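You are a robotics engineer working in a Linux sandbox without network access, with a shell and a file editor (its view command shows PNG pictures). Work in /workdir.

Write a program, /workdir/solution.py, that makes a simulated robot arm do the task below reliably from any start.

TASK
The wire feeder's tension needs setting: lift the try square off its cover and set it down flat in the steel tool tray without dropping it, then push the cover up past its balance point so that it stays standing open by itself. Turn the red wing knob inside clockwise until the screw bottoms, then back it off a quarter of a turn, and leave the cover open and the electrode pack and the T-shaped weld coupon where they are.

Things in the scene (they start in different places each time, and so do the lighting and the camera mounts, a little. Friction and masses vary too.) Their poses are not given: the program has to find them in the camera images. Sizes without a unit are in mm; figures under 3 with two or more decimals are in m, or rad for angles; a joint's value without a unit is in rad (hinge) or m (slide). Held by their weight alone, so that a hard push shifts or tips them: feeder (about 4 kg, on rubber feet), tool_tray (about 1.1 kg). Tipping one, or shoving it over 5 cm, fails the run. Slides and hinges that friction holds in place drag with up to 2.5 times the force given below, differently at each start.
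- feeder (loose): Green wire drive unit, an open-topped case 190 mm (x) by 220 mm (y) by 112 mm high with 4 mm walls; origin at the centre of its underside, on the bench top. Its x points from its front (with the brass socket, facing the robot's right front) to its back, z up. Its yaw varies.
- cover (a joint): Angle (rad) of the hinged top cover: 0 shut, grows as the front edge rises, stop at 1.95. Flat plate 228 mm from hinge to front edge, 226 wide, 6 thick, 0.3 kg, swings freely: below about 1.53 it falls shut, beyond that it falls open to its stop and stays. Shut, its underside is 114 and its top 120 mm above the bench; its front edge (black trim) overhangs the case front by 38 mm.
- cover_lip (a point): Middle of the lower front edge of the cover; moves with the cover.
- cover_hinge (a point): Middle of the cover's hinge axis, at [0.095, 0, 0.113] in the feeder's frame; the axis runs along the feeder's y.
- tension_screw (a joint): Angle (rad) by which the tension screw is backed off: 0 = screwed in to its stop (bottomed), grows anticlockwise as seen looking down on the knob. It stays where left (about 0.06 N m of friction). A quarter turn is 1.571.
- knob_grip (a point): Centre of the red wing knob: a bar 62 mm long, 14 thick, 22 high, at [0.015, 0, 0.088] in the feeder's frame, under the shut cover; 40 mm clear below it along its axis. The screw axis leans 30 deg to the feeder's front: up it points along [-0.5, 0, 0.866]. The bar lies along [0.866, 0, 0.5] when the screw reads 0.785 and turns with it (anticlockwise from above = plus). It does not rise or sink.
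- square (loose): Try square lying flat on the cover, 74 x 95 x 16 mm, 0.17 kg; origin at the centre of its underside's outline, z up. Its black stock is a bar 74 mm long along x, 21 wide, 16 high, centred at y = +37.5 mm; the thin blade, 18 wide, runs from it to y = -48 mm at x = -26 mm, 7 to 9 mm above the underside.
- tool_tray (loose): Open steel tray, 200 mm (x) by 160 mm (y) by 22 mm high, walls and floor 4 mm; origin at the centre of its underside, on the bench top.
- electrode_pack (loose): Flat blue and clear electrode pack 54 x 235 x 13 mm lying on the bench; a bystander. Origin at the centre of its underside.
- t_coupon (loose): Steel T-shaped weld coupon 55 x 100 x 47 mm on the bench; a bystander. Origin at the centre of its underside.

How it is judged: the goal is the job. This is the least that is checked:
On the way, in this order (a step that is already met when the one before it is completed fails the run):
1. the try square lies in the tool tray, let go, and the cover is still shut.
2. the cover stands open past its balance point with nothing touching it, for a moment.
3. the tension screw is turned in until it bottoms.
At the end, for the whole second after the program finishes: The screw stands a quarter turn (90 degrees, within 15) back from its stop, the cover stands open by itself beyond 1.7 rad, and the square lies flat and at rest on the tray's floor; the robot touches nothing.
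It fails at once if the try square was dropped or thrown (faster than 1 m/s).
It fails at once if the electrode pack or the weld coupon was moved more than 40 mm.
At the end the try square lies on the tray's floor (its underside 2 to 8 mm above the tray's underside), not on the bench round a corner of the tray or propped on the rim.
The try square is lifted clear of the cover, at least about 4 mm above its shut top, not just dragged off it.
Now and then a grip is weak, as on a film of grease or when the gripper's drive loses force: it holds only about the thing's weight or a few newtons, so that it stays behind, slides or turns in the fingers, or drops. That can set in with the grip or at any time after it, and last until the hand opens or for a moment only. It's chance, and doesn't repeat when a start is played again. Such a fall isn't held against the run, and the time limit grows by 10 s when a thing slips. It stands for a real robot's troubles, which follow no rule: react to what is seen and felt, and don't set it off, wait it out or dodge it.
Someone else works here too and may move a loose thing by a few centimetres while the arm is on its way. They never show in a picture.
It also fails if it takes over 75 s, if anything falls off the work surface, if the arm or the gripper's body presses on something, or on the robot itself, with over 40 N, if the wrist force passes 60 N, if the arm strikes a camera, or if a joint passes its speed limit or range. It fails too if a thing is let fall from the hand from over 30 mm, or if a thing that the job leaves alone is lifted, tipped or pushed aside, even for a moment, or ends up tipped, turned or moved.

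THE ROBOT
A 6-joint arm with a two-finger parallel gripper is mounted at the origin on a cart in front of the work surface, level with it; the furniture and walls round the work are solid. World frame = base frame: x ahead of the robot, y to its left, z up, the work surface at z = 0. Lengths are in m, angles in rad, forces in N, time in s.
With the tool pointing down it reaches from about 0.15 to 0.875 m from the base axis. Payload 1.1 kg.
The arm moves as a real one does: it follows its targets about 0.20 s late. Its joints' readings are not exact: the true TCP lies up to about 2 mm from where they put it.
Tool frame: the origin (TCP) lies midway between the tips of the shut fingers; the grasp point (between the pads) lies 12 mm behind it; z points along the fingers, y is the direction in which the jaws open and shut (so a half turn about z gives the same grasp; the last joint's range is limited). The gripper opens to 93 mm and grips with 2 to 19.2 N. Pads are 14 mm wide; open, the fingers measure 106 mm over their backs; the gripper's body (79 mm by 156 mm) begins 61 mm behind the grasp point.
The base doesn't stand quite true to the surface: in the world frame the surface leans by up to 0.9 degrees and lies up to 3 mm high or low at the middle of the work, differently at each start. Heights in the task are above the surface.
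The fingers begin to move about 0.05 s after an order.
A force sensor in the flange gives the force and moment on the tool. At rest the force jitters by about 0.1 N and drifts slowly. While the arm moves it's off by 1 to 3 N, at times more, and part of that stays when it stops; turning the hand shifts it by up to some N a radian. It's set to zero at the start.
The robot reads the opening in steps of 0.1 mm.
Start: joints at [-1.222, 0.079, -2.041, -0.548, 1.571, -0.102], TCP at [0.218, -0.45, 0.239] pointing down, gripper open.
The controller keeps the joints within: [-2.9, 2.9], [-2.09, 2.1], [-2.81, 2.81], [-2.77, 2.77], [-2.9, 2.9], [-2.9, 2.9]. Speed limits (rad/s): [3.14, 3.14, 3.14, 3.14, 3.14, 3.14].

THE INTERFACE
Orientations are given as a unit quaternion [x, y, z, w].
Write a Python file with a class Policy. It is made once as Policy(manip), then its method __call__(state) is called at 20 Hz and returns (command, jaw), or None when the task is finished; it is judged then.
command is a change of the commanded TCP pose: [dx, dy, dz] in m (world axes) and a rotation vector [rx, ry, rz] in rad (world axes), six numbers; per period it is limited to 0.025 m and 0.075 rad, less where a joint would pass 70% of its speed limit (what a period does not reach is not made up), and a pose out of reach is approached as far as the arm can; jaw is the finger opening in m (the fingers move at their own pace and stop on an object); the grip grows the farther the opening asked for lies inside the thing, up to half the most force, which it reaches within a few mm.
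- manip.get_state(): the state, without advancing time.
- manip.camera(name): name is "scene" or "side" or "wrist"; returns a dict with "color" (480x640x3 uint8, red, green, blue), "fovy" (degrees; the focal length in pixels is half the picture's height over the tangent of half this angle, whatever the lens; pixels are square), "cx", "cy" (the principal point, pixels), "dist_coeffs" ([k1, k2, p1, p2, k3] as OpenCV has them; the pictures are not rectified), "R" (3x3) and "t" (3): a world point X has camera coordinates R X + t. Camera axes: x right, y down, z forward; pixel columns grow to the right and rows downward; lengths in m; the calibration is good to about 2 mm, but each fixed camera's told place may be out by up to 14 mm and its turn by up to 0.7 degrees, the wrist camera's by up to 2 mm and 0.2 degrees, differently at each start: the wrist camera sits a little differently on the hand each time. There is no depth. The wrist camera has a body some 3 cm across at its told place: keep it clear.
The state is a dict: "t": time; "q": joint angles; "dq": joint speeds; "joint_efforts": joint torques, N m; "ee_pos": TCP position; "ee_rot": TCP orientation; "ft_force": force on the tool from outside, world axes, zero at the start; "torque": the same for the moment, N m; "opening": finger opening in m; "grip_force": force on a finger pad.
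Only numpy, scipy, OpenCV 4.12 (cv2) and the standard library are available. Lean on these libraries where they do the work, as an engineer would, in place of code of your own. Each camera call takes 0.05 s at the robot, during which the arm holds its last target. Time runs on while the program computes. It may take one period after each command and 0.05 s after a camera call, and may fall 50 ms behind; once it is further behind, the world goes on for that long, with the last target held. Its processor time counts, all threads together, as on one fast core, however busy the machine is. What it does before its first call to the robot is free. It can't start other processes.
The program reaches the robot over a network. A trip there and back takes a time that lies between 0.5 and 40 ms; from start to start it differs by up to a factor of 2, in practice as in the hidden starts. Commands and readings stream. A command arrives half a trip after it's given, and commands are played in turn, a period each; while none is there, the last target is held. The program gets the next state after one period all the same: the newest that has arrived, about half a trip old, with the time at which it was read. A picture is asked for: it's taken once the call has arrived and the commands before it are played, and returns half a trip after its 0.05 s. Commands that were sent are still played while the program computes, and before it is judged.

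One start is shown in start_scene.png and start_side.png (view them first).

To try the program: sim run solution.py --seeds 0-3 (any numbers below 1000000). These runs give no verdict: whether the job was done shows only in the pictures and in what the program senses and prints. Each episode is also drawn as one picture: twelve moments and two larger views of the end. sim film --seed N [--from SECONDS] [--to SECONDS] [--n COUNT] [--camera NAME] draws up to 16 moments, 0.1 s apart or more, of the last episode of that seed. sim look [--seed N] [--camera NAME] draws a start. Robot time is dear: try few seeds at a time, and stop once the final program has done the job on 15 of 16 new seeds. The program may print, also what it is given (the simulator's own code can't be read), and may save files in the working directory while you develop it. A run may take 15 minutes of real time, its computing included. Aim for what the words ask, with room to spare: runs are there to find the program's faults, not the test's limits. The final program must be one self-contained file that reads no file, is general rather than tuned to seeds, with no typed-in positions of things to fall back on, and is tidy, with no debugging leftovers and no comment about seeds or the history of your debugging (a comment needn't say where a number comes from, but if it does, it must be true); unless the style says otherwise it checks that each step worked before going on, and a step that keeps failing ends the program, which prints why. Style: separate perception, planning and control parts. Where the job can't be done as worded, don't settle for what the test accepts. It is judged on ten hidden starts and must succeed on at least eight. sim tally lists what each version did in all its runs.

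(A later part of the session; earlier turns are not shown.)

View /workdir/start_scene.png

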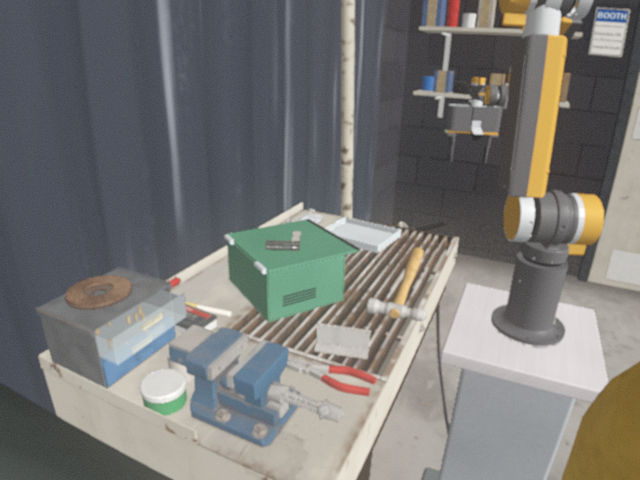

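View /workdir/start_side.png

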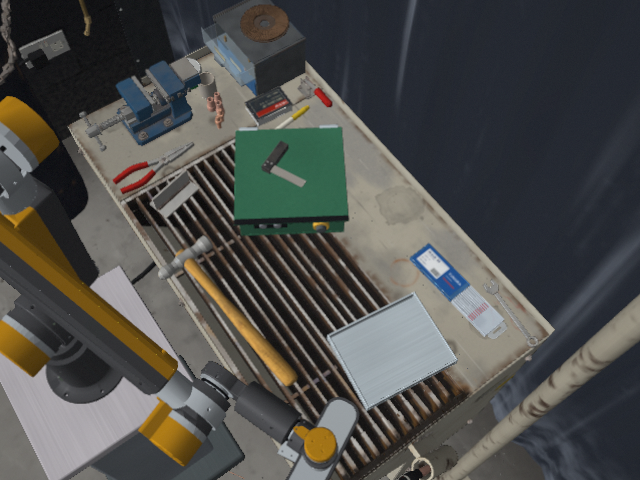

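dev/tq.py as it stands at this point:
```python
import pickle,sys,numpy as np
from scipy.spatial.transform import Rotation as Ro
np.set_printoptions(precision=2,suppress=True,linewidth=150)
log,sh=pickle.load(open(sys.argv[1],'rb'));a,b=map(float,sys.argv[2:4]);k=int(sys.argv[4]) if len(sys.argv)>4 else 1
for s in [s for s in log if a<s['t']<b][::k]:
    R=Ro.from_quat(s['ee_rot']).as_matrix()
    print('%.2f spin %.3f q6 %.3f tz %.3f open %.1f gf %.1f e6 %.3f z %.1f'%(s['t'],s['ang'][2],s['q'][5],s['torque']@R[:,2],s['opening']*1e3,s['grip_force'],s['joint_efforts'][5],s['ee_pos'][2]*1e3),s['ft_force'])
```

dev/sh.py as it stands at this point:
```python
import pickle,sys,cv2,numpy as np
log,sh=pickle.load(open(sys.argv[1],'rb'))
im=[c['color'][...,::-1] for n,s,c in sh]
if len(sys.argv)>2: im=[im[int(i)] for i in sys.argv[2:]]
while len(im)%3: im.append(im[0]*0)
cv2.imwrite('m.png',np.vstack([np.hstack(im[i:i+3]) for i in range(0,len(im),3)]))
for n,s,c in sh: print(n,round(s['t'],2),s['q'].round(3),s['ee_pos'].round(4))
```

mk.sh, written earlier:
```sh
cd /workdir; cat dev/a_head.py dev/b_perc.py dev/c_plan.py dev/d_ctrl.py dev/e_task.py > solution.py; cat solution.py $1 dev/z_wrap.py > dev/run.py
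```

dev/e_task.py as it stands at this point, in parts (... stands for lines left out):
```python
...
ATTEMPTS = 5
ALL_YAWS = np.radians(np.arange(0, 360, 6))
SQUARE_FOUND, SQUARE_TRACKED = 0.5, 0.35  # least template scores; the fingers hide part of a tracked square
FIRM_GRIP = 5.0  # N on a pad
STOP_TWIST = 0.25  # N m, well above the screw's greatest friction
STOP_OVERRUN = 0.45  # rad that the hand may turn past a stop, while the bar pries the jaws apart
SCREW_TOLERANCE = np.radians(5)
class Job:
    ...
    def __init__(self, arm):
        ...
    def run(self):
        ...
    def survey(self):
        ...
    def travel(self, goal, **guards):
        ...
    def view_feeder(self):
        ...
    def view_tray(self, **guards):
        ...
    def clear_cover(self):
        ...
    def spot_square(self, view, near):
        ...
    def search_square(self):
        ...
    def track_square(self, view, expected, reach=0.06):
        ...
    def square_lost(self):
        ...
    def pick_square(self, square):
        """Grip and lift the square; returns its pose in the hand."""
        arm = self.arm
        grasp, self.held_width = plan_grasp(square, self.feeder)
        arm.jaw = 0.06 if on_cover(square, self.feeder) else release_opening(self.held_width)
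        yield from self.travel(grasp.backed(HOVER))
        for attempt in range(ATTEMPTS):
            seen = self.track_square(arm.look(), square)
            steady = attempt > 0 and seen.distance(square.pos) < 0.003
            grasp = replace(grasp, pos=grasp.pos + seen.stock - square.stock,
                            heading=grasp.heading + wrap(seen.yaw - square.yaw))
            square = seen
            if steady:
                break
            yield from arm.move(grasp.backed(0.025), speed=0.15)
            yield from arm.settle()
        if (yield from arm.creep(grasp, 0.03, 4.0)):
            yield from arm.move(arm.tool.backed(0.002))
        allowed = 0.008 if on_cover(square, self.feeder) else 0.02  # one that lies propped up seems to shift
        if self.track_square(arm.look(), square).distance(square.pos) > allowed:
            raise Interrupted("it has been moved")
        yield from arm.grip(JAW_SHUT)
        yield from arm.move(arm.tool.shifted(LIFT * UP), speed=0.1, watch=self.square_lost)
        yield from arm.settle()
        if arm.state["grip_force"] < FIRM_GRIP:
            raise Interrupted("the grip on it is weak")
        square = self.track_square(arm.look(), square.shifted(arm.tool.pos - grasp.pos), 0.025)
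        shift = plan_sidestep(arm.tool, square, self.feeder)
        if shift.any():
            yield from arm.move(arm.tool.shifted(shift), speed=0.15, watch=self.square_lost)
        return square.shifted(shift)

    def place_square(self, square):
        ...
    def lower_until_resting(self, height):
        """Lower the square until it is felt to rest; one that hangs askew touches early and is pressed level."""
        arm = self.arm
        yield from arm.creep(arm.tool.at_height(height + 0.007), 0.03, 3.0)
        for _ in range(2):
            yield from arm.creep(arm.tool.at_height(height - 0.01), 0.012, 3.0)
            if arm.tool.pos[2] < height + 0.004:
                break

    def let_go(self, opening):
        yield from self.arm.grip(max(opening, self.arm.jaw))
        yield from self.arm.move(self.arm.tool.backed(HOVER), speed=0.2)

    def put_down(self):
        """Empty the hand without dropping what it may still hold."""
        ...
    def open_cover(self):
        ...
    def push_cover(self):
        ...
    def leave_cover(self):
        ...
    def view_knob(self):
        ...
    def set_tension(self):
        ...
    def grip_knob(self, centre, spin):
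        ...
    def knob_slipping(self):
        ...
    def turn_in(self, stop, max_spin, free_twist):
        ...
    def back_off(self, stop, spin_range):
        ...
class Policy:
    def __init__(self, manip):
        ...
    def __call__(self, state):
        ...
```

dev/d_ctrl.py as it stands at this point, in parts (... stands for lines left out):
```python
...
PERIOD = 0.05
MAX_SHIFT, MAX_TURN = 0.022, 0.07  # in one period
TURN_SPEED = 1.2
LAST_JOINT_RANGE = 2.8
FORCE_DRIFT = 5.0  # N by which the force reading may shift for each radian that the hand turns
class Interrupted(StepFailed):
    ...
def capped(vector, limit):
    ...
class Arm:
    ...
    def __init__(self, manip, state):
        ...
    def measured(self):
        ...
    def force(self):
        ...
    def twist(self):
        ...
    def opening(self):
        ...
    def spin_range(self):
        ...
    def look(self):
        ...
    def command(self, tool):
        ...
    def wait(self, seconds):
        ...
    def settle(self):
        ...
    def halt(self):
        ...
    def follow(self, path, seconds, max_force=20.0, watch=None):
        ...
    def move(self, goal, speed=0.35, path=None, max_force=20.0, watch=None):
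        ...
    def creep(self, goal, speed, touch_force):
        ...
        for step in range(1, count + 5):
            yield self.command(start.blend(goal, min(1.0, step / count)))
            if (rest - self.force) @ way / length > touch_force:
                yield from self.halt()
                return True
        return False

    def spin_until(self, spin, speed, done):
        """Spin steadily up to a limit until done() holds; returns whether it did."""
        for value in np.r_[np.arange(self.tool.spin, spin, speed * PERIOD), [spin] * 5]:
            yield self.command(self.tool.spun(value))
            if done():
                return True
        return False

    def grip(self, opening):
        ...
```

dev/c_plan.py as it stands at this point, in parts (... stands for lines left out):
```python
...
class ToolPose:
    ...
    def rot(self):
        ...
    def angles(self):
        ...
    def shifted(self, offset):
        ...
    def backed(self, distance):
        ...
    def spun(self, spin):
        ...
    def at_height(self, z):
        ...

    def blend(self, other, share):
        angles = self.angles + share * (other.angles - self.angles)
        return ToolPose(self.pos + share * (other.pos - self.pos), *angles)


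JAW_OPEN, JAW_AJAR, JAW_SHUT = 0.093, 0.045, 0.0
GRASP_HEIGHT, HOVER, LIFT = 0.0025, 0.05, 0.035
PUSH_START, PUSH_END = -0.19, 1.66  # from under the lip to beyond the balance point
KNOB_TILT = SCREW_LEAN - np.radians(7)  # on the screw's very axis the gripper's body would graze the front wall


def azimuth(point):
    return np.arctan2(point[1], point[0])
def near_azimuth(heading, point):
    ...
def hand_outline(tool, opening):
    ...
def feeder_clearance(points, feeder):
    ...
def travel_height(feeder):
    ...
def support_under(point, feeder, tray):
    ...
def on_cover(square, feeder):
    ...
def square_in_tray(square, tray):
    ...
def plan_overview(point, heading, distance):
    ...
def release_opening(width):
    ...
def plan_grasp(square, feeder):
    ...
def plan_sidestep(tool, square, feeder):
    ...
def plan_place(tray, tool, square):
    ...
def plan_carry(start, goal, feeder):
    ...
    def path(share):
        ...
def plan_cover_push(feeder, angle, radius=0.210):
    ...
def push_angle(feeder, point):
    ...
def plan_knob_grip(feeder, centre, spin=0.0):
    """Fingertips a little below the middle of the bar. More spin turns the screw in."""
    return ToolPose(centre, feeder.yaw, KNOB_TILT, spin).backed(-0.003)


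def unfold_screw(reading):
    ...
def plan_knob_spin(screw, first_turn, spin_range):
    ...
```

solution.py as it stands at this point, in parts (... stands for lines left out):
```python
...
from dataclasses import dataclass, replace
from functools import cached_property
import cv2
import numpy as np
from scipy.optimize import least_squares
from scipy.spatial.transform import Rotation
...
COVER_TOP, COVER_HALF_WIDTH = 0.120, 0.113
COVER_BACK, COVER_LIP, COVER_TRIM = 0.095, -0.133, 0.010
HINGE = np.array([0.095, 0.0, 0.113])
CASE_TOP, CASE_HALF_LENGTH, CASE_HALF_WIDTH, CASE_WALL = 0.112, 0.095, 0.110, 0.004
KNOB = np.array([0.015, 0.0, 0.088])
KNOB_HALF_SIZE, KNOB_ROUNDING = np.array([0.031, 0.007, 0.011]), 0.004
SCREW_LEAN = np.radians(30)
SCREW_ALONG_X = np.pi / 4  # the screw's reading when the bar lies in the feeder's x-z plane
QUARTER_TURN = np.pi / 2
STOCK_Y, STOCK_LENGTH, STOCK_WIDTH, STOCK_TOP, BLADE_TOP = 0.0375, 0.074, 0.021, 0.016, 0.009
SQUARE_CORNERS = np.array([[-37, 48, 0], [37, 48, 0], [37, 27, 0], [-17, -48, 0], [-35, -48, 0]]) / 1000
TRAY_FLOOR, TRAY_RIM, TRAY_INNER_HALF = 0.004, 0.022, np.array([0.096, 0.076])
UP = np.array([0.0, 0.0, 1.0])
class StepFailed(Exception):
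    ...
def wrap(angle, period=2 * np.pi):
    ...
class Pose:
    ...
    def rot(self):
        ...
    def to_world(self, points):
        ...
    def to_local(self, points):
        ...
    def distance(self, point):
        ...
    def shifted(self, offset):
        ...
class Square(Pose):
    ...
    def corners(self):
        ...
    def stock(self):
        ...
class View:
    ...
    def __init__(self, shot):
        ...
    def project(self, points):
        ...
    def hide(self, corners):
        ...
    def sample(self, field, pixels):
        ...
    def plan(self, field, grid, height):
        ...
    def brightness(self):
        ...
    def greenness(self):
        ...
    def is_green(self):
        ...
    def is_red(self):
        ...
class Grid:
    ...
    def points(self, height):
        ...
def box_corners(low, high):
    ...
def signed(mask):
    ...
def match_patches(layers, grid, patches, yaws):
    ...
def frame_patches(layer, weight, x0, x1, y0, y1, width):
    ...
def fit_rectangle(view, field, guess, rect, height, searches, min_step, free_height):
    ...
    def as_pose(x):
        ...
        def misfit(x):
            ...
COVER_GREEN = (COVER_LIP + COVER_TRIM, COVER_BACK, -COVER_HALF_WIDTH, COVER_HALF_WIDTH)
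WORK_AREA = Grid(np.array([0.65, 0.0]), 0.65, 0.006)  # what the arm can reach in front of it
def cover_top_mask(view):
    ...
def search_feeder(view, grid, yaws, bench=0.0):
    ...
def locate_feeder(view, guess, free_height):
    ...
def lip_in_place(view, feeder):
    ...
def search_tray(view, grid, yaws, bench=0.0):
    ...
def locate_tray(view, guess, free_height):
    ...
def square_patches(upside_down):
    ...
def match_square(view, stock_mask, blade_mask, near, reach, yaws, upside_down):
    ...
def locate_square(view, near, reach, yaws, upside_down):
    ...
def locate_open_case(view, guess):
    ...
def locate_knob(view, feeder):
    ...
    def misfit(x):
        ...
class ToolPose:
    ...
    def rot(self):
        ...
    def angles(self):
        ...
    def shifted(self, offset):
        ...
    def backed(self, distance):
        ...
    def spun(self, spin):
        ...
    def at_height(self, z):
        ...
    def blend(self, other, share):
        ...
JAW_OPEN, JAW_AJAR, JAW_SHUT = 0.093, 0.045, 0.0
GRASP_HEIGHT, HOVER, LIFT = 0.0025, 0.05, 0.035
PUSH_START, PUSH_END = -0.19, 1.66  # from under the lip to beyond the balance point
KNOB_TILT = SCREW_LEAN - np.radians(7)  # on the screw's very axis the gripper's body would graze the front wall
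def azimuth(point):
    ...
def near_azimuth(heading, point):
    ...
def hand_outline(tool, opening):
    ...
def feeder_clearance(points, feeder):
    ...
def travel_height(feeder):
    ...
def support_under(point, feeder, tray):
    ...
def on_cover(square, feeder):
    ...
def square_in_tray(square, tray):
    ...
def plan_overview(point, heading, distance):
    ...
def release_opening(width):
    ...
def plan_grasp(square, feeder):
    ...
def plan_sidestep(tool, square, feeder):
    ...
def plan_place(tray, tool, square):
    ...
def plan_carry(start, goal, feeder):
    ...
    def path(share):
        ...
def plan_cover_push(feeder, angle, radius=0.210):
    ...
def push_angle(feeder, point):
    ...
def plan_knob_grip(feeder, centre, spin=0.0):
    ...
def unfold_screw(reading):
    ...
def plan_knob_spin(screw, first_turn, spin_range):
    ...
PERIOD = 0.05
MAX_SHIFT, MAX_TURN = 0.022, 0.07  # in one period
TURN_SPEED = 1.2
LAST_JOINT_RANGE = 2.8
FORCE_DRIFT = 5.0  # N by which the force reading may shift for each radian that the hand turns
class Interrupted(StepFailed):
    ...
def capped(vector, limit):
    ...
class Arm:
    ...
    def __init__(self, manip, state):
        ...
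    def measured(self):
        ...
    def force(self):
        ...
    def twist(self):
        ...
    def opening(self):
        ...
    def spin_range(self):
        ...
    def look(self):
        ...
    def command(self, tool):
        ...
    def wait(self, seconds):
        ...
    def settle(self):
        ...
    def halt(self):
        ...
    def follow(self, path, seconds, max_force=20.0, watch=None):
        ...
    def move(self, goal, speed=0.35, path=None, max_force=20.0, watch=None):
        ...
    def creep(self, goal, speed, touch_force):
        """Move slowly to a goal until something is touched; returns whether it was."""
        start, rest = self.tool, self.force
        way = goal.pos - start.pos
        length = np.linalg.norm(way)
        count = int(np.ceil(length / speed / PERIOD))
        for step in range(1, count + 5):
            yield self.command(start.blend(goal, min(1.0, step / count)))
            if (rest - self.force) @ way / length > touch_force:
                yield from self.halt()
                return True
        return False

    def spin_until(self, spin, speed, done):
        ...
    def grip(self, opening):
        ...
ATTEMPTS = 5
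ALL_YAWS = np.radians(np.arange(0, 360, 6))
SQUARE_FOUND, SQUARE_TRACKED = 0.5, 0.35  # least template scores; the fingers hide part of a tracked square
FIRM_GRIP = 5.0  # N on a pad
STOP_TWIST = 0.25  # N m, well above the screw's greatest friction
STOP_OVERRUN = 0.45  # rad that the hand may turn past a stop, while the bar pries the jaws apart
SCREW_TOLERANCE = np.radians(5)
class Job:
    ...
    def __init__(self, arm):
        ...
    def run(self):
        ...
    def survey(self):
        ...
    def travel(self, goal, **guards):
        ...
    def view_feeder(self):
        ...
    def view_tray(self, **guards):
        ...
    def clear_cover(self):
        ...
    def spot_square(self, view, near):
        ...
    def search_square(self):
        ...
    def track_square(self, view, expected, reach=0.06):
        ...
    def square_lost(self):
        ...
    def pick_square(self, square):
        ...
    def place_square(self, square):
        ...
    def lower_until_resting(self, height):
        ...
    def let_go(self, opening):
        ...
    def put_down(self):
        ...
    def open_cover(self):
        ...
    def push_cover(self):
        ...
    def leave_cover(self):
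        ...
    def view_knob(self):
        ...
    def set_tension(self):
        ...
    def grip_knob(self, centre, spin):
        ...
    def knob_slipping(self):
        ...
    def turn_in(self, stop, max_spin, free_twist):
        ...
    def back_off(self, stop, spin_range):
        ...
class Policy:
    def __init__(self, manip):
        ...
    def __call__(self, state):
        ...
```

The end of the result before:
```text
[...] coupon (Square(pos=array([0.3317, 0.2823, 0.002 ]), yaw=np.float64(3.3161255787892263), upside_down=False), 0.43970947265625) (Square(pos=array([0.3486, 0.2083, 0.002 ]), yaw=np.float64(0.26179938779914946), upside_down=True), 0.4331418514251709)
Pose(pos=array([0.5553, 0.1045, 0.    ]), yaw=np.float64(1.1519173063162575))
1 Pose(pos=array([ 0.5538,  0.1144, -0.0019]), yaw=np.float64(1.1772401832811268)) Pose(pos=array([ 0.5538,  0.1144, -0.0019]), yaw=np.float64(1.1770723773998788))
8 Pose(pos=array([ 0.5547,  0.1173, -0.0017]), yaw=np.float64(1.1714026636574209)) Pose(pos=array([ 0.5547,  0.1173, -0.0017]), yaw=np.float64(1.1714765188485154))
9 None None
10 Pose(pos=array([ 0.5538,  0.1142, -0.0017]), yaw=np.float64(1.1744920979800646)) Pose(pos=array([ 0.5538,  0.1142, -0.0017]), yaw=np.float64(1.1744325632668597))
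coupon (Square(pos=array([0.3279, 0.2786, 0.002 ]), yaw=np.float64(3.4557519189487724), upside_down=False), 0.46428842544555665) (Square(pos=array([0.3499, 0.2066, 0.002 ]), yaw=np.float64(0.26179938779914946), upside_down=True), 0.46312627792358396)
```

```bash
cd /workdir; sim run solution.py --seeds 200 | grep -v drawn; sim run solution.py --seeds 400-407| grep -v drawn
```

```text
seed 200: ran (36.23 s, 0.06 s of it while the program computed)
  peaks (forces smoothed over 0.04 s; joint_speed as a share of its limit): {'wrist_N': 7.38, 'joint_speed': 0.38}
  printed:
    done: the screw stands 90 degrees back from its stop
1 run
seed 400: ran (37.36 s, 0.63 s of it while the program computed)
  peaks (forces smoothed over 0.04 s; joint_speed as a share of its limit): {'wrist_N': 5.28, 'joint_speed': 0.38}
  printed:
    done: the screw stands 90 degrees back from its stop
seed 401: ran (36.89 s, 0.38 s of it while the program computed)
  peaks (forces smoothed over 0.04 s; joint_speed as a share of its limit): {'wrist_N': 10.42, 'joint_speed': 0.38}; upsets: ['tool_tray was moved 19 mm at 1.7 s']
  printed:
    done: the screw stands 90 degrees back from its stop
seed 402: ran (36.13 s, 0.45 s of it while the program computed)
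  peaks (forces smoothed over 0.04 s; joint_speed as a share of its limit): {'wrist_N': 9.32, 'joint_speed': 0.38}; upsets: ['tool_tray was moved 20 mm at 1.0 s']
  printed:
    done: the screw stands 88 degrees back from its stop
seed 403: ran (36.48 s, 0.6 s of it while the program computed)
  peaks (forces smoothed over 0.04 s; joint_speed as a share of its limit): {'wrist_N': 9.95, 'joint_speed': 0.38}; upsets: ['tool_tray was moved 28 mm at 1.3 s']
  printed:
    done: the screw stands 89 degrees back from its stop
seed 404: ran (35.58 s)
  peaks (forces smoothed over 0.04 s; joint_speed as a share of its limit): {'wrist_N': 15.44, 'joint_speed': 0.38}; upsets: ['tool_tray was moved 27 mm at 1.2 s']
  printed:
    done: the screw stands 89 degrees back from its stop
seed 405: ran (36.7 s, 0.17 s of it while the program computed)
  peaks (forces smoothed over 0.04 s; joint_speed as a share of its limit): {'wrist_N': 5.13, 'joint_speed': 0.38}
  printed:
    done: the screw stands 90 degrees back from its stop
seed 406: stopped at 7.46 s: the program stopped with an error, or used up its computing time (7.46 s, 0.15 s of it while the program computed)
  peaks (forces smoothed over 0.04 s; joint_speed as a share of its limit): {'wrist_N': 28.54, 'joint_speed': 0.31}
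  printed:
    Traceback (most recent call last):
      File "/workdir/solution.py", line 770, in clear_cover
        square = yield from self.pick_square(square)
                 ^^^^^^^^^^^^^^^^^^^^^^^^^^^^^^^^^^^
      File "/workdir/solution.py", line 843, in pick_square
        yield from arm.move(arm.tool.shifted(LIFT * UP), speed=0.1, watch=self.square_lost)
      File "/workdir/solution.py", line 659, in move
        yield from self.follow(path or (lambda share: start.blend(goal, share)), max(seconds, 0.25),
      File "/workdir/solution.py", line 651, in follow
        raise Interrupted(reason)
    program.Interrupted: it is not between the fingers
    
    During handling of the above exception, another exception occurred:
    
    Traceback (most recent call last):
      File "/workdir/solution.py", line 1054, in __call__
        return next(self.steps, None)
      File "/workdir/solution.py", line 716, in run
        yield from self.clear_cover()
      File "/workdir/solution.py", line 774, in clear_cover
        yield from self.put_down()
      File "/workdir/solution.py", line 894, in put_down
        yield from arm.creep(arm.tool.at_height(min(arm.tool.pos[2], height + 0.035)), 0.06, 5.0)
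      File "/workdir/solution.py", line 669, in creep
        yield self.command(start.blend(goal, min(1.0, step / count)))
                                                      ~~~~~^~~~~~~
    ZeroDivisionError: division by zero
    looking for the square again: it is not between the fingers
seed 407: ran (34.98 s, 0.05 s of it while the program computed)
  peaks (forces smoothed over 0.04 s; joint_speed as a share of its limit): {'wrist_N': 7.89, 'joint_speed': 0.38}
  printed:
    done: the screw stands 88 degrees back from its stop
8 run
```

```bash
cd /workdir; wc -l solution.py; python3 - <<'E'
exec(open('dev/ed.py').read())
edit('dev/d_ctrl.py',("        length = np.linalg.norm(way)\n","        length = max(np.linalg.norm(way), 1e-6)\n"))
E
sh dev/mk.sh; sim run dev/run.py --seeds 406; f=$(ls dev/rec/*.pkl|tail -1); head -16 ${f%pkl}txt | cut -c1-170; python3 dev/tq.py $f 6 9; python3 dev/sh.py $f 2 3 4 5 6 7 >/dev/null
```

View /workdir/m.png

```text
1057 solution.py
seed 406: ran (39.1 s, 0.23 s of it while the program computed)
  peaks (forces smoothed over 0.04 s; joint_speed as a share of its limit): {'wrist_N': 29.31, 'joint_speed': 0.37}
  printed:
    looking for the square again: it is not between the fingers
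    looking for the square again: it is not between the fingers
    looking for the square again: it is not between the fingers
    looking for the square again: it is not between the fingers
    looking for the square again: it is not between the fingers
    stopped at 37.7 s: the try square could not be laid in the tray
    /workdir/dev/rec/1799219047367124921.pkl
seed 406 drawn, picture: /workdir/pics/film_46_406.png
1 run
0.00 #0 search_tray Pose(pos=array([ 0.4926, -0.3226,  0.    ]), yaw=(-0.17453292519943295))
1.70 #1 search_tray Pose(pos=array([ 0.4764, -0.3365,  0.    ]), yaw=(-0.17453292519943295))
1.70 #1 locate_tray Pose(pos=array([ 0.4781, -0.3352,  0.0029]), yaw=(-0.16294649834144062))
3.65 #2 locate_feeder Pose(pos=array([0.5352, 0.0353, 0.0006]), yaw=(0.9471773003117637))
3.65 #2 locate_square (Square(pos=array([0.5266, 0.0402, 0.1206]), yaw=(1.413716694115407), upside_down=False), 0.8155348777770997)
4.75 #3 locate_square (Square(pos=array([0.5258, 0.0413, 0.1206]), yaw=(1.4311699866353502), upside_down=False), 0.7152926921844482)
5.46 #4 locate_square (Square(pos=array([0.5258, 0.0413, 0.1206]), yaw=(1.4311699866353502), upside_down=False), 0.6746869564056397)
6.56 #5 locate_square (Square(pos=array([0.5258, 0.0413, 0.1206]), yaw=(1.4311699866353502), upside_down=False), 0.6487034797668457)
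10.21 #6 locate_feeder Pose(pos=array([0.5354, 0.0351, 0.0006]), yaw=(0.9463543783820243))
10.21 #6 locate_square (Square(pos=array([0.5248, 0.0414, 0.1206]), yaw=(1.4311699866353502), upside_down=False), 0.828944206237793)
11.67 #7 locate_square (Square(pos=array([0.5238, 0.0416, 0.1206]), yaw=(1.4311699866353502), upside_down=False), 0.7205982208251953)
12.37 #8 locate_square (Square(pos=array([0.5239, 0.0415, 0.1206]), yaw=(1.4486232791552935), upside_down=False), 0.6785437583923339)
13.47 #9 locate_square (Square(pos=array([0.5239, 0.0415, 0.1206]), yaw=(1.4486232791552935), upside_down=False), 0.6588592529296875)
17.02 #10 locate_feeder Pose(pos=array([0.5354, 0.0352, 0.0006]), yaw=(0.9464682792119697))
17.02 #10 locate_square (Square(pos=array([0.5226, 0.041 , 0.1206]), yaw=(1.4486232791552935), upside_down=False), 0.833134651184082)
18.48 #11 locate_square (Square(pos=array([0.5218, 0.0421, 0.1206]), yaw=(1.4486232791552935), upside_down=False), 0.716167688369751)
6.01 spin 0.000 q6 -1.443 tz -0.168 open 60.0 gf 0.0 e6 -0.126 z 139.4 [-1.29 -3.83  0.26]
6.06 spin 0.000 q6 -1.443 tz -0.161 open 60.0 gf 0.0 e6 -0.113 z 138.0 [-1.48 -3.64  0.61]
6.11 spin 0.000 q6 -1.443 tz -0.178 open 60.0 gf 0.0 e6 -0.120 z 136.5 [-0.97 -3.53  0.26]
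6.16 spin 0.000 q6 -1.443 tz -0.174 open 60.0 gf 0.0 e6 -0.094 z 135.1 [-0.58 -3.94  0.5 ]
6.21 spin 0.000 q6 -1.443 tz -0.175 open 60.0 gf 0.0 e6 -0.058 z 133.6 [-0.66 -4.22  0.26]
6.26 spin 0.000 q6 -1.443 tz -0.166 open 60.0 gf 0.0 e6 -0.119 z 132.2 [-1.16 -3.74  0.28]
6.31 spin 0.000 q6 -1.443 tz -0.174 open 60.0 gf 0.0 e6 -0.014 z 130.7 [-1.08 -3.39  0.75]
6.36 spin 0.000 q6 -1.443 tz -0.167 open 60.0 gf 0.0 e6 -0.038 z 129.2 [-1.52 -3.87  0.82]
6.41 spin 0.000 q6 -1.443 tz -0.168 open 60.0 gf 0.0 e6 -0.065 z 127.8 [-1.59 -3.48  0.66]
6.46 spin 0.000 q6 -1.443 tz -0.182 open 60.0 gf 0.0 e6 -0.054 z 126.4 [-1.28 -3.65  0.47]
6.51 spin 0.000 q6 -1.443 tz -0.162 open 60.0 gf 0.0 e6 -0.072 z 125.3 [-1.46 -3.61  0.17]
6.56 spin 0.000 q6 -1.443 tz -0.171 open 60.0 gf 0.0 e6 -0.125 z 124.6 [-1.5  -3.63 -0.08]
6.66 spin 0.000 q6 -1.443 tz -0.165 open 60.0 gf 0.6 e6 -0.084 z 124.1 [-2.42 -3.92  1.58]
6.71 spin 0.000 q6 -1.443 tz -0.181 open 53.6 gf 2.0 e6 -0.115 z 124.0 [-5.28 -3.62  4.7 ]
6.76 spin 0.000 q6 -1.443 tz -0.191 open 41.8 gf 6.3 e6 -0.120 z 123.7 [-14.5   -3.22  13.06]
6.81 spin 0.000 q6 -1.443 tz -0.229 open 37.2 gf 10.9 e6 -0.043 z 123.4 [-20.51  -3.22  22.45]
6.86 spin 0.000 q6 -1.443 tz -0.235 open 36.9 gf 10.4 e6 -0.007 z 123.4 [-20.52  -3.57  21.12]
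6.91 spin 0.000 q6 -1.443 tz -0.227 open 36.7 gf 10.4 e6 0.009 z 123.4 [-20.12  -3.54  21.18]
6.96 spin 0.000 q6 -1.443 tz -0.227 open 36.6 gf 10.4 e6 -0.011 z 123.4 [-20.37  -3.81  21.31]
7.01 spin 0.000 q6 -1.443 tz -0.224 open 36.6 gf 10.1 e6 -0.036 z 123.4 [-20.37  -3.53  20.69]
7.06 spin 0.000 q6 -1.443 tz -0.218 open 36.3 gf 10.0 e6 -0.022 z 123.4 [-20.63  -3.17  20.63]
7.11 spin 0.000 q6 -1.443 tz -0.207 open 35.5 gf 9.9 e6 -0.061 z 123.4 [-20.33  -2.71  20.14]
7.16 spin 0.000 q6 -1.443 tz -0.210 open 34.5 gf 9.9 e6 -0.004 z 123.4 [-20.52  -2.8   20.09]
7.21 spin 0.000 q6 -1.443 tz -0.208 open 34.0 gf 9.8 e6 0.006 z 123.4 [-19.99  -2.92  19.72]
7.26 spin 0.000 q6 -1.443 tz -0.203 open 33.7 gf 9.7 e6 -0.079 z 123.5 [-20.05  -2.88  19.5 ]
7.31 spin 0.000 q6 -1.443 tz -0.195 open 33.5 gf 9.7 e6 -0.046 z 123.4 [-20.06  -2.84  19.77]
7.36 spin 0.000 q6 -1.443 tz -0.200 open 33.3 gf 9.7 e6 0.000 z 123.5 [-19.9  -2.8  19.7]
7.41 spin 0.000 q6 -1.443 tz -0.199 open 33.3 gf 9.7 e6 -0.046 z 123.5 [-20.03  -2.68  19.42]
7.46 spin 0.000 q6 -1.443 tz -0.204 open 33.3 gf 9.7 e6 0.004 z 123.5 [-20.19  -2.8   19.79]
7.51 spin 0.000 q6 -1.443 tz -0.204 open 33.2 gf 9.7 e6 -0.008 z 123.5 [-20.36  -2.77  19.48]
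7.56 spin 0.000 q6 -1.443 tz -0.188 open 33.2 gf 9.6 e6 -0.007 z 123.5 [-19.9   -2.83  19.85]
7.61 spin 0.000 q6 -1.443 tz -0.210 open 33.2 gf 9.6 e6 0.018 z 123.5 [-19.96  -2.62  19.49]
7.66 spin 0.000 q6 -1.443 tz -0.197 open 33.1 gf 9.1 e6 -0.023 z 123.5 [-19.9   -2.71  18.86]
7.71 spin 0.000 q6 -1.443 tz -0.180 open 30.1 gf 6.4 e6 -0.003 z 123.5 [-15.31  -1.84  12.59]
7.76 spin 0.000 q6 -1.443 tz -0.170 open 19.9 gf 9.6 e6 -0.051 z 124.0 [-0.43 -3.62 -1.74]
7.81 spin 0.000 q6 -1.443 tz -0.166 open 19.9 gf 9.6 e6 0.013 z 124.1 [-1.41 -3.67 -1.3 ]
7.86 spin 0.000 q6 -1.443 tz -0.165 open 19.9 gf 9.6 e6 0.045 z 124.1 [-1.28 -3.57 -1.65]
7.91 spin 0.000 q6 -1.443 tz -0.177 open 19.9 gf 9.6 e6 0.134 z 124.2 [-0.69 -3.66 -1.31]
7.96 spin 0.000 q6 -1.443 tz -0.164 open 19.9 gf 9.6 e6 0.113 z 124.2 [-1.14 -3.64 -1.36]
8.01 spin 0.000 q6 -1.443 tz -0.159 open 19.9 gf 9.6 e6 0.055 z 124.0 [-1.11 -3.74 -1.21]
8.06 spin 0.000 q6 -1.442 tz -0.164 open 19.9 gf 9.6 e6 0.112 z 123.9 [-3.34 -3.46  3.96]
8.11 spin 0.000 q6 -1.442 tz -0.169 open 19.9 gf 9.5 e6 0.128 z 123.9 [-5.47 -3.54  7.2 ]
8.16 spin 0.000 q6 -1.442 tz -0.175 open 19.9 gf 9.4 e6 0.091 z 123.9 [-5.62 -3.59  8.11]
8.21 spin 0.000 q6 -1.442 tz -0.165 open 26.3 gf 0.8 e6 0.044 z 124.0 [ 0.79 -3.75  1.81]
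8.26 spin 0.000 q6 -1.442 tz -0.172 open 37.2 gf 1.1 e6 0.051 z 124.1 [ 1.08 -4.22  2.18]
8.31 spin 0.000 q6 -1.442 tz -0.165 open 42.2 gf 1.1 e6 0.014 z 124.1 [ 1.34 -3.77  2.41]
8.36 spin 0.000 q6 -1.442 tz -0.164 open 44.0 gf 1.0 e6 -0.031 z 124.1 [ 0.85 -3.83  2.43]
8.41 spin 0.000 q6 -1.442 tz -0.160 open 44.7 gf 0.9 e6 -0.010 z 124.0 [ 0.58 -3.19  1.69]
8.46 spin 0.000 q6 -1.442 tz -0.163 open 44.8 gf 0.7 e6 -0.057 z 124.0 [ 0.14 -3.9   1.56]
8.51 spin 0.000 q6 -1.442 tz -0.158 open 44.9 gf 0.5 e6 -0.015 z 124.0 [-0.27 -3.51  1.24]
8.56 spin 0.000 q6 -1.442 tz -0.163 open 44.9 gf 0.2 e6 -0.062 z 124.1 [-0.68 -3.58  1.06]
8.61 spin 0.000 q6 -1.442 tz -0.176 open 45.0 gf 0.0 e6 -0.077 z 124.3 [-1.13 -4.02 -0.13]
8.66 spin 0.000 q6 -1.442 tz -0.153 open 45.0 gf 0.0 e6 -0.101 z 126.0 [-1.01 -3.08 -1.09]
8.71 spin 0.000 q6 -1.442 tz -0.164 open 45.0 gf 0.0 e6 -0.089 z 130.2 [-0.91 -3.67 -0.64]
8.76 spin 0.000 q6 -1.442 tz -0.167 open 45.0 gf 0.0 e6 -0.056 z 136.6 [-1.2  -2.93 -0.52]
8.81 spin 0.000 q6 -1.442 tz -0.164 open 45.0 gf 0.0 e6 -0.128 z 144.2 [-0.26 -3.65  0.07]
8.86 spin 0.000 q6 -1.442 tz -0.167 open 45.0 gf 0.0 e6 -0.087 z 152.3 [-0.42 -3.41 -0.46]
8.91 spin 0.000 q6 -1.442 tz -0.165 open 45.0 gf 0.0 e6 -0.130 z 159.9 [-0.96 -4.41 -0.86]
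8.96 spin 0.000 q6 -1.442 tz -0.173 open 51.5 gf 0.0 e6 0.062 z 165.8 [-1.42 -4.55  0.05]
```

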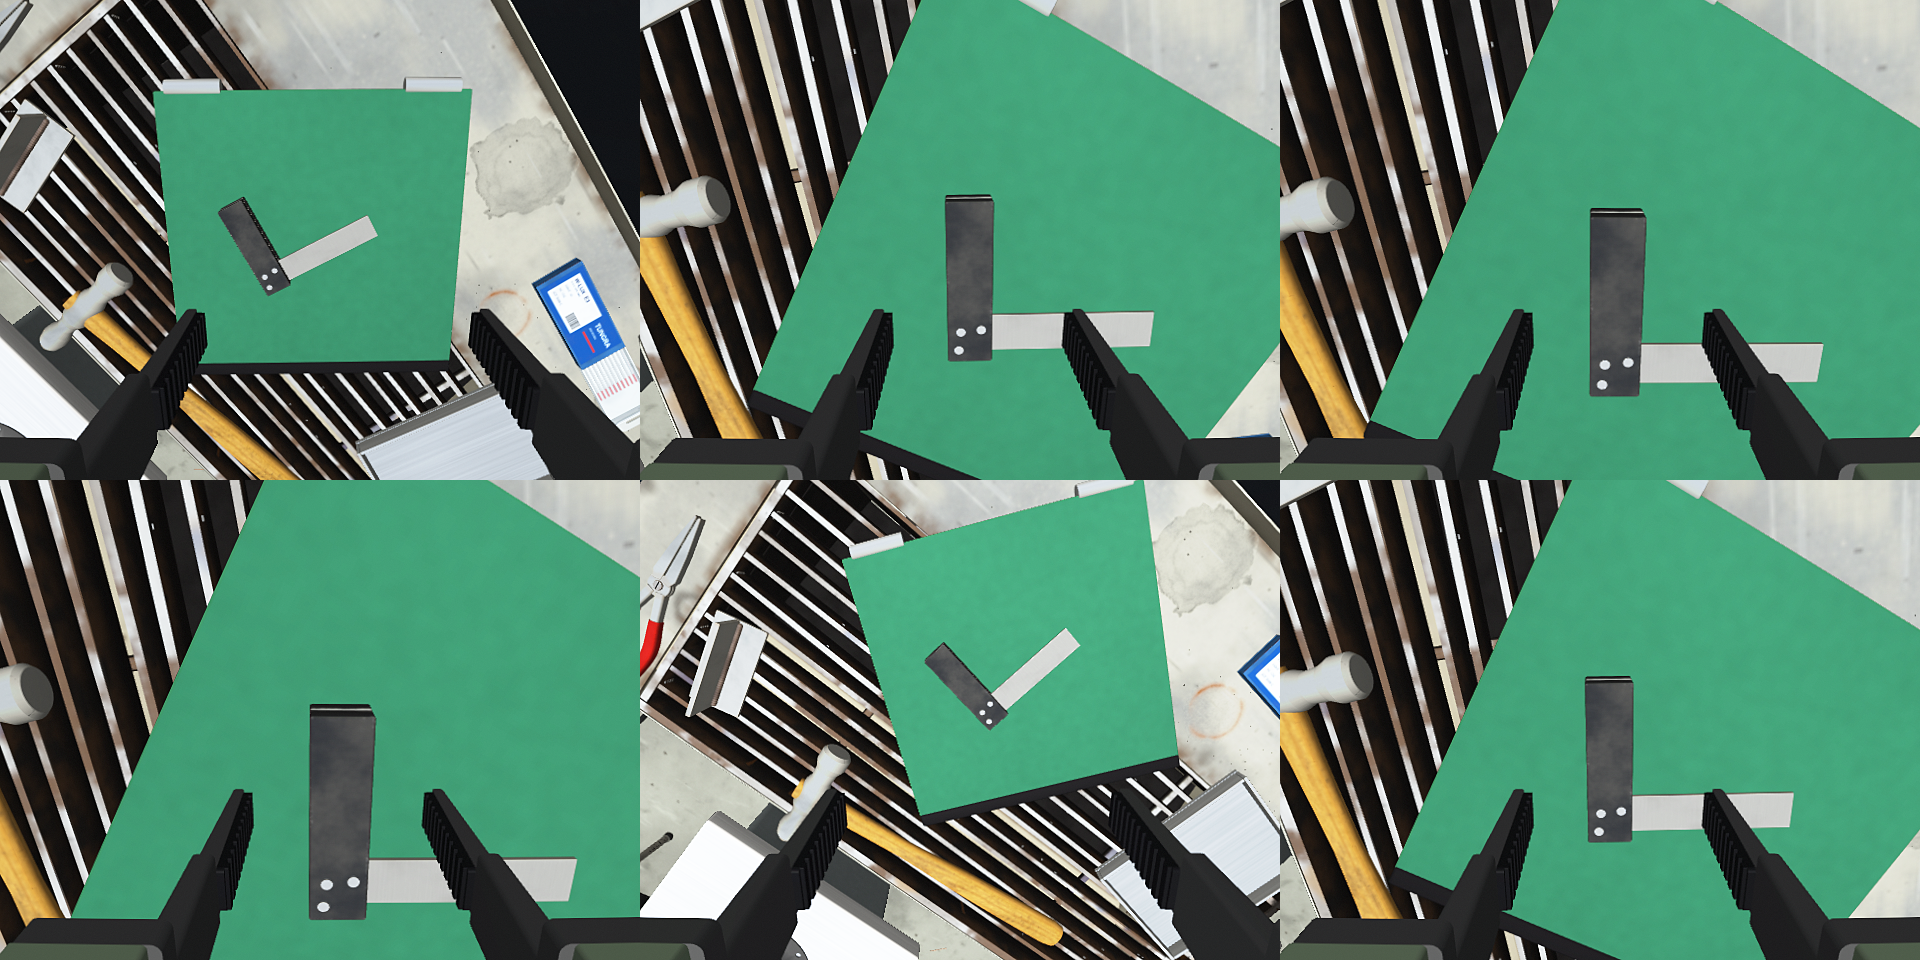

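```bash
cd /workdir; python3 - <<'E'
exec(open('dev/ed.py').read())
edit('dev/e_task.py',
('''        if (yield from arm.creep(grasp, 0.03, 4.0)):
            yield from arm.move(arm.tool.backed(0.002))
''','''        # Fingertips that scrape the surface jam as they close, so its height is felt first.
        if (yield from arm.touch_down(grasp, 0.008)):
            yield from arm.move(arm.tool.shifted(GRASP_HEIGHT * UP))
            yield from arm.settle()
'''),
(("        yield from arm.creep(arm.tool.at_height(height + 0.007)","    def let_go"),'''        yield from arm.touch_down(arm.tool.at_height(height), 0.01)
        if arm.tool.pos[2] > height + 0.008:
            yield from arm.creep(arm.tool.at_height(height), 0.012, 3.0)

'''))
edit('dev/d_ctrl.py',("    def spin_until(",'''    def touch_down(self, expected, overrun):
        """Go down until something is touched, slowly near the pose where that is expected; returns whether it was."""
        near = expected.shifted(0.006 * UP)
        if self.tool.pos[2] > near.pos[2] and (yield from self.creep(near, 0.03, 3.0)):
            return True
        return (yield from self.creep(expected.shifted(-overrun * UP), 0.012, 3.0))

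    def spin_until('''))
edit('dev/c_plan.py',("GRASP_HEIGHT, HOVER, LIFT = 0.0025","GRASP_HEIGHT, HOVER, LIFT = 0.003"),(".backed(-0.003)",".backed(-0.002)"))
E
sh dev/mk.sh; sim run dev/run.py --seeds 406,404,207,103 | grep -v drawn; cat > dev/fs.py <<'E'
import pickle,sys,glob,numpy as np
for fn in sorted(glob.glob('dev/rec/*.pkl'))[-int(sys.argv[1]):]:
    log,sh=pickle.load(open(fn,'rb'))
    F=np.array([s['ft_force'] for s in log]);t=np.array([s['t'] for s in log]);d=np.linalg.norm(F[8:]-F[:-8],axis=1)
    print(fn,[(k,round(float(d[(t[8:]>=k)&(t[8:]<k+1)].max()),1)) for k in range(1,int(t[-1])) if d[(t[8:]>=k)&(t[8:]<k+1)].max()>4.5])
    q=np.array([s['q'] for s in log]);print('  q3 min',q[:,2].min().round(2))
E
python3 dev/fs.py 4
```

```text
seed 406: ran (36.92 s, 0.29 s of it while the program computed)
  peaks (forces smoothed over 0.04 s; joint_speed as a share of its limit): {'wrist_N': 14.51, 'joint_speed': 0.39}
  printed:
    done: the screw stands 88 degrees back from its stop
    /workdir/dev/rec/1799219135595640393.pkl
seed 404: ran (36.88 s, 0.2 s of it while the program computed)
  peaks (forces smoothed over 0.04 s; joint_speed as a share of its limit): {'wrist_N': 16.07, 'joint_speed': 0.38}; upsets: ['tool_tray was moved 27 mm at 1.2 s']
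  printed:
    done: the screw stands 90 degrees back from its stop
    /workdir/dev/rec/1799219129956376646.pkl
seed 207: ran (36.75 s, 0.17 s of it while the program computed)
  peaks (forces smoothed over 0.04 s; joint_speed as a share of its limit): {'wrist_N': 13.21, 'joint_speed': 0.39}; upsets: ['tool_tray was moved 16 mm at 0.9 s']
  printed:
    done: the screw stands 90 degrees back from its stop
    /workdir/dev/rec/1799219135623029761.pkl
seed 103: ran (37.16 s, 0.18 s of it while the program computed)
  peaks (forces smoothed over 0.04 s; joint_speed as a share of its limit): {'wrist_N': 15.19, 'joint_speed': 0.39}; upsets: ['tool_tray was moved 18 mm at 1.0 s']
  printed:
    done: the screw stands 90 degrees back from its stop
    /workdir/dev/rec/1799219134765193985.pkl
4 run
dev/rec/1799219129956376646.pkl [(7, 13.4), (8, 13.3), (10, 4.8), (14, 5.9), (28, 30.5), (31, 6.1), (32, 7.6), (33, 16.6)]
  q3 min -2.44
dev/rec/1799219134765193985.pkl [(7, 13.3), (8, 13.6), (14, 6.1), (28, 18.5), (29, 8.1), (30, 8.2), (31, 7.9), (33, 7.7), (34, 7.3)]
  q3 min -2.28
dev/rec/1799219135595640393.pkl [(7, 15.6), (14, 5.8), (28, 22.0), (30, 4.8), (33, 5.9)]
  q3 min -2.45
dev/rec/1799219135623029761.pkl [(7, 14.2), (8, 7.3), (13, 5.6), (28, 13.5), (29, 5.6), (30, 9.3)]
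  q3 min -2.45
```

```bash
cd /workdir; python3 dev/tq.py dev/rec/1799219129956376646.pkl 27.5 30; python3 dev/tq.py dev/rec/1799219129956376646.pkl 32.8 34.2 2; grep knob dev/rec/1799219129956376646.txt; python3 dev/tq.py dev/rec/1799219135595640393.pkl 6.7 7.8;
```

```text
27.52 spin -0.058 q6 -1.089 tz -0.025 open 45.0 gf 0.0 e6 0.084 z 109.0 [2.37 2.44 0.18]
27.57 spin -0.058 q6 -1.086 tz -0.023 open 45.0 gf 0.0 e6 0.054 z 105.4 [1.85 1.39 0.9 ]
27.62 spin -0.058 q6 -1.083 tz -0.016 open 45.0 gf 0.0 e6 0.148 z 101.8 [2.26 2.7  1.11]
27.68 spin -0.058 q6 -1.081 tz -0.021 open 45.0 gf 0.0 e6 0.126 z 98.3 [2.27 2.43 1.01]
27.73 spin -0.058 q6 -1.078 tz -0.012 open 45.0 gf 0.0 e6 0.134 z 94.9 [2.42 1.95 0.26]
27.77 spin -0.058 q6 -1.076 tz -0.026 open 45.0 gf 0.0 e6 0.130 z 91.9 [1.75 2.22 0.49]
27.82 spin -0.058 q6 -1.074 tz -0.032 open 45.0 gf 0.0 e6 0.110 z 89.4 [2.53 2.23 0.7 ]
27.88 spin -0.058 q6 -1.073 tz -0.027 open 45.0 gf 0.0 e6 0.093 z 87.5 [2.25 2.24 0.45]
27.93 spin -0.058 q6 -1.072 tz -0.028 open 45.0 gf 0.0 e6 0.048 z 86.2 [2.54 2.31 0.61]
27.98 spin -0.058 q6 -1.071 tz -0.033 open 45.0 gf 0.0 e6 0.103 z 85.4 [2.41 2.3  0.46]
28.02 spin -0.058 q6 -1.071 tz -0.022 open 45.0 gf 0.0 e6 0.118 z 85.1 [2.34 2.37 0.65]
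28.12 spin -0.058 q6 -1.070 tz -0.019 open 45.0 gf 0.0 e6 0.082 z 84.9 [1.86 2.2  1.16]
28.18 spin -0.058 q6 -1.070 tz -0.014 open 38.6 gf 0.0 e6 0.053 z 84.8 [2.14 2.43 0.86]
28.23 spin -0.058 q6 -1.070 tz -0.028 open 26.7 gf 0.0 e6 0.104 z 84.8 [1.94 2.16 0.63]
28.27 spin -0.058 q6 -1.070 tz -0.077 open 14.0 gf 9.7 e6 0.129 z 84.5 [-23.44   3.12  16.67]
28.32 spin -0.053 q6 -1.070 tz -0.020 open 14.0 gf 9.6 e6 0.071 z 84.5 [-3.95  3.47  5.31]
28.38 spin -0.039 q6 -1.070 tz -0.017 open 13.9 gf 9.6 e6 0.086 z 84.5 [-4.17  3.26  5.5 ]
28.43 spin -0.016 q6 -1.069 tz -0.024 open 13.9 gf 9.6 e6 0.098 z 84.5 [-3.95  3.08  5.46]
28.48 spin 0.016 q6 -1.067 tz -0.054 open 14.0 gf 9.6 e6 0.135 z 84.5 [-3.99  3.15  5.47]
28.52 spin 0.058 q6 -1.060 tz -0.083 open 14.0 gf 9.6 e6 0.166 z 84.5 [-4.07  3.29  4.84]
28.57 spin 0.109 q6 -1.047 tz -0.084 open 13.9 gf 9.6 e6 0.202 z 84.5 [-3.76  2.81  5.39]
28.62 spin 0.167 q6 -1.027 tz -0.088 open 13.9 gf 9.6 e6 0.228 z 84.5 [-3.52  3.12  5.02]
28.68 spin 0.226 q6 -0.999 tz -0.083 open 13.9 gf 9.6 e6 0.156 z 84.5 [-3.96  3.75  4.54]
28.73 spin 0.284 q6 -0.963 tz -0.117 open 13.9 gf 9.6 e6 0.270 z 84.5 [-3.53  3.18  4.56]
28.77 spin 0.343 q6 -0.920 tz -0.112 open 13.9 gf 9.6 e6 0.254 z 84.5 [-3.41  2.2   3.7 ]
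28.82 spin 0.402 q6 -0.871 tz -0.125 open 13.9 gf 9.6 e6 0.204 z 84.5 [-2.51  1.79  4.09]
28.88 spin 0.460 q6 -0.819 tz -0.127 open 13.9 gf 9.7 e6 0.221 z 84.5 [-2.56  2.72  3.8 ]
28.93 spin 0.519 q6 -0.764 tz -0.117 open 13.9 gf 9.7 e6 0.204 z 84.5 [-3.23  2.35  4.15]
28.98 spin 0.570 q6 -0.708 tz -0.111 open 14.0 gf 9.7 e6 0.198 z 84.5 [-2.53  1.48  2.74]
29.02 spin 0.611 q6 -0.651 tz -0.117 open 14.0 gf 9.8 e6 0.282 z 84.5 [-2.55  1.19  3.75]
29.07 spin 0.644 q6 -0.594 tz -0.117 open 14.2 gf 9.8 e6 0.224 z 84.5 [-1.77  1.77  3.07]
29.12 spin 0.667 q6 -0.539 tz -0.100 open 14.2 gf 9.9 e6 0.247 z 84.5 [-3.    1.36  3.64]
29.18 spin 0.681 q6 -0.490 tz -0.102 open 14.3 gf 9.9 e6 0.201 z 84.5 [-1.4   1.95  3.22]
29.23 spin 0.685 q6 -0.446 tz -0.092 open 14.3 gf 9.9 e6 0.215 z 84.6 [-1.91  1.91  3.15]
29.27 spin 0.685 q6 -0.410 tz -0.083 open 14.3 gf 9.9 e6 0.227 z 84.5 [-0.94  2.31  1.7 ]
29.32 spin 0.705 q6 -0.382 tz -0.083 open 14.4 gf 9.9 e6 0.197 z 84.6 [-1.6   1.52  2.46]
29.38 spin 0.725 q6 -0.362 tz -0.081 open 14.4 gf 10.0 e6 0.239 z 84.5 [-1.92  1.81  2.17]
29.43 spin 0.745 q6 -0.346 tz -0.087 open 14.4 gf 10.0 e6 0.193 z 84.6 [-2.22  1.91  2.76]
29.48 spin 0.765 q6 -0.331 tz -0.080 open 14.4 gf 9.9 e6 0.260 z 84.6 [-1.31  1.56  2.08]
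29.52 spin 0.785 q6 -0.314 tz -0.071 open 14.4 gf 10.0 e6 0.292 z 84.6 [-0.67  2.17  1.94]
29.57 spin 0.805 q6 -0.297 tz -0.095 open 14.4 gf 10.0 e6 0.225 z 84.5 [-0.76  1.69  1.56]
29.62 spin 0.825 q6 -0.278 tz -0.086 open 14.5 gf 10.0 e6 0.224 z 84.6 [-1.22  1.94  2.12]
29.68 spin 0.845 q6 -0.259 tz -0.081 open 14.5 gf 10.0 e6 0.250 z 84.6 [-0.94  1.34  1.21]
29.73 spin 0.865 q6 -0.240 tz -0.080 open 14.5 gf 10.0 e6 0.228 z 84.5 [0.36 1.38 1.81]
29.77 spin 0.885 q6 -0.220 tz -0.094 open 14.5 gf 10.0 e6 0.227 z 84.5 [-0.46  0.85  1.72]
29.82 spin 0.905 q6 -0.200 tz -0.082 open 14.5 gf 10.0 e6 0.191 z 84.5 [-0.73  0.91  2.68]
29.88 spin 0.925 q6 -0.181 tz -0.171 open 14.6 gf 10.2 e6 0.293 z 84.5 [-1.7   0.51  2.54]
29.93 spin 0.945 q6 -0.161 tz -0.203 open 14.7 gf 10.4 e6 0.340 z 84.5 [0.16 1.31 1.42]
29.98 spin 0.965 q6 -0.141 tz -0.247 open 14.9 gf 10.6 e6 0.438 z 84.6 [0.62 1.32 0.63]
32.83 spin -0.785 q6 -1.758 tz 0.060 open 14.7 gf 9.9 e6 -0.242 z 84.0 [-10.34  10.3    7.47]
32.93 spin -0.785 q6 -1.780 tz 0.060 open 14.9 gf 9.9 e6 -0.211 z 84.0 [-10.28  10.31   7.79]
33.03 spin -0.785 q6 -1.790 tz 0.056 open 14.9 gf 9.9 e6 -0.259 z 83.9 [-10.72  10.26   8.01]
33.13 spin -0.785 q6 -1.793 tz 0.054 open 14.9 gf 9.9 e6 -0.305 z 83.9 [-10.42   9.66   7.94]
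33.28 spin -0.785 q6 -1.796 tz -0.073 open 21.3 gf 0.0 e6 -0.132 z 83.6 [2.14 3.87 0.64]
33.38 spin -0.785 q6 -1.797 tz -0.061 open 40.8 gf 0.0 e6 -0.062 z 83.9 [ 1.68  3.21 -0.04]
33.48 spin -0.785 q6 -1.797 tz -0.054 open 44.5 gf 0.0 e6 -0.178 z 84.0 [ 1.62  2.98 -0.28]
33.58 spin -0.785 q6 -1.798 tz -0.061 open 44.9 gf 0.0 e6 -0.161 z 84.0 [ 1.46  3.09 -0.23]
33.68 spin -0.785 q6 -1.798 tz -0.057 open 45.0 gf 0.0 e6 -0.115 z 84.1 [ 1.43  3.19 -0.16]
33.78 spin -0.785 q6 -1.801 tz -0.057 open 45.0 gf 0.0 e6 -0.111 z 86.4 [ 1.49  3.26 -0.15]
33.88 spin -0.785 q6 -1.808 tz -0.048 open 45.0 gf 0.0 e6 -0.112 z 96.1 [1.96 2.85 0.1 ]
33.98 spin -0.781 q6 -1.819 tz -0.046 open 45.0 gf 0.0 e6 -0.072 z 110.9 [0.92 3.69 0.78]
34.08 spin -0.746 q6 -1.826 tz -0.050 open 45.0 gf 0.0 e6 -0.093 z 123.6 [1.95 2.63 0.9 ]
34.18 spin -0.675 q6 -1.822 tz -0.066 open 45.0 gf 0.0 e6 0.100 z 129.1 [1.63 3.04 0.41]
25.68 #12 locate_knob (array([0.5536, 0.0818, 0.0853]), (0.8447371333770445))
25.68 #12 locate_knob (array([0.5536, 0.0818, 0.0853]), (0.8547934142311154))
26.12 #13 locate_knob (array([0.5536, 0.0818, 0.0853]), (0.8530697977445546))
26.12 #13 locate_knob (array([0.5536, 0.0818, 0.0853]), (0.8432374764294046))
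26.93 #14 locate_knob (array([0.5535, 0.0816, 0.0853]), (0.8433236649948217))
28.02 #15 locate_knob (array([0.5532, 0.0811, 0.0853]), (0.8435797512442935))
30.48 #16 locate_knob (array([0.5524, 0.0814, 0.0853]), (3.1333994887007384))
33.13 #17 locate_knob (array([0.5546, 0.0815, 0.0853]), (1.549562756485503))
35.38 #18 locate_knob (array([0.554 , 0.0818, 0.0853]), (1.5553052749068967))
35.38 #18 locate_knob (array([0.554 , 0.0818, 0.0853]), (1.5661066946467068))
6.73 spin 0.000 q6 -1.443 tz -0.175 open 60.0 gf 0.0 e6 -0.125 z 130.1 [-1.29 -3.77  0.35]
6.78 spin 0.000 q6 -1.443 tz -0.175 open 60.0 gf 0.0 e6 -0.088 z 129.6 [-1.17 -4.3   0.27]
6.83 spin 0.000 q6 -1.443 tz -0.178 open 60.0 gf 0.0 e6 -0.104 z 129.0 [-1.04 -3.57  0.2 ]
6.88 spin 0.000 q6 -1.443 tz -0.164 open 60.0 gf 0.0 e6 -0.135 z 128.4 [-1.35 -4.   -0.02]
6.93 spin 0.000 q6 -1.443 tz -0.161 open 60.0 gf 0.0 e6 -0.124 z 127.8 [-1.49 -3.75  0.39]
6.98 spin 0.000 q6 -1.443 tz -0.161 open 60.0 gf 0.0 e6 -0.105 z 127.3 [-1.42 -3.69  0.38]
7.03 spin 0.000 q6 -1.443 tz -0.158 open 60.0 gf 0.0 e6 -0.078 z 126.7 [-1.71 -3.59  0.01]
7.08 spin 0.000 q6 -1.443 tz -0.163 open 60.0 gf 0.0 e6 -0.099 z 126.1 [-1.53 -3.56  0.17]
7.13 spin 0.000 q6 -1.443 tz -0.157 open 60.0 gf 0.0 e6 -0.095 z 125.5 [-1.46 -2.95 -0.13]
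7.18 spin 0.000 q6 -1.443 tz -0.147 open 60.0 gf 0.0 e6 -0.115 z 124.9 [-1.24 -3.32  0.25]
7.23 spin 0.000 q6 -1.443 tz -0.161 open 60.0 gf 0.0 e6 -0.063 z 124.3 [-1.74 -3.47  0.58]
7.28 spin 0.000 q6 -1.443 tz -0.186 open 60.0 gf 3.6 e6 -0.087 z 124.0 [-5.75 -3.67  7.69]
7.33 spin 0.000 q6 -1.443 tz -0.202 open 60.0 gf 5.9 e6 0.030 z 123.9 [-9.18 -4.14 12.09]
7.38 spin 0.000 q6 -1.443 tz -0.199 open 60.1 gf 6.2 e6 -0.050 z 123.9 [-9.73 -3.66 12.95]
7.43 spin 0.000 q6 -1.443 tz -0.194 open 60.1 gf 6.2 e6 -0.000 z 123.9 [-9.1  -3.77 12.56]
7.48 spin 0.000 q6 -1.443 tz -0.173 open 60.0 gf 4.4 e6 -0.062 z 123.9 [-5.74 -3.41  8.97]
7.53 spin 0.000 q6 -1.444 tz -0.148 open 60.0 gf 1.6 e6 -0.106 z 124.1 [-1.76 -3.57  3.35]
7.58 spin 0.000 q6 -1.444 tz -0.160 open 60.0 gf 0.2 e6 -0.106 z 124.1 [-0.88 -3.73  0.39]
7.63 spin 0.000 q6 -1.444 tz -0.164 open 60.0 gf 0.0 e6 -0.124 z 124.2 [-1.13 -3.47 -0.25]
7.68 spin 0.000 q6 -1.444 tz -0.168 open 60.0 gf 0.0 e6 -0.020 z 124.8 [-1.11 -3.69  0.02]
7.73 spin 0.000 q6 -1.444 tz -0.167 open 60.0 gf 0.0 e6 -0.105 z 125.5 [-1.   -3.47 -0.23]
7.78 spin 0.000 q6 -1.444 tz -0.173 open 60.0 gf 0.0 e6 -0.083 z 126.2 [-1.31 -4.1  -0.16]
```

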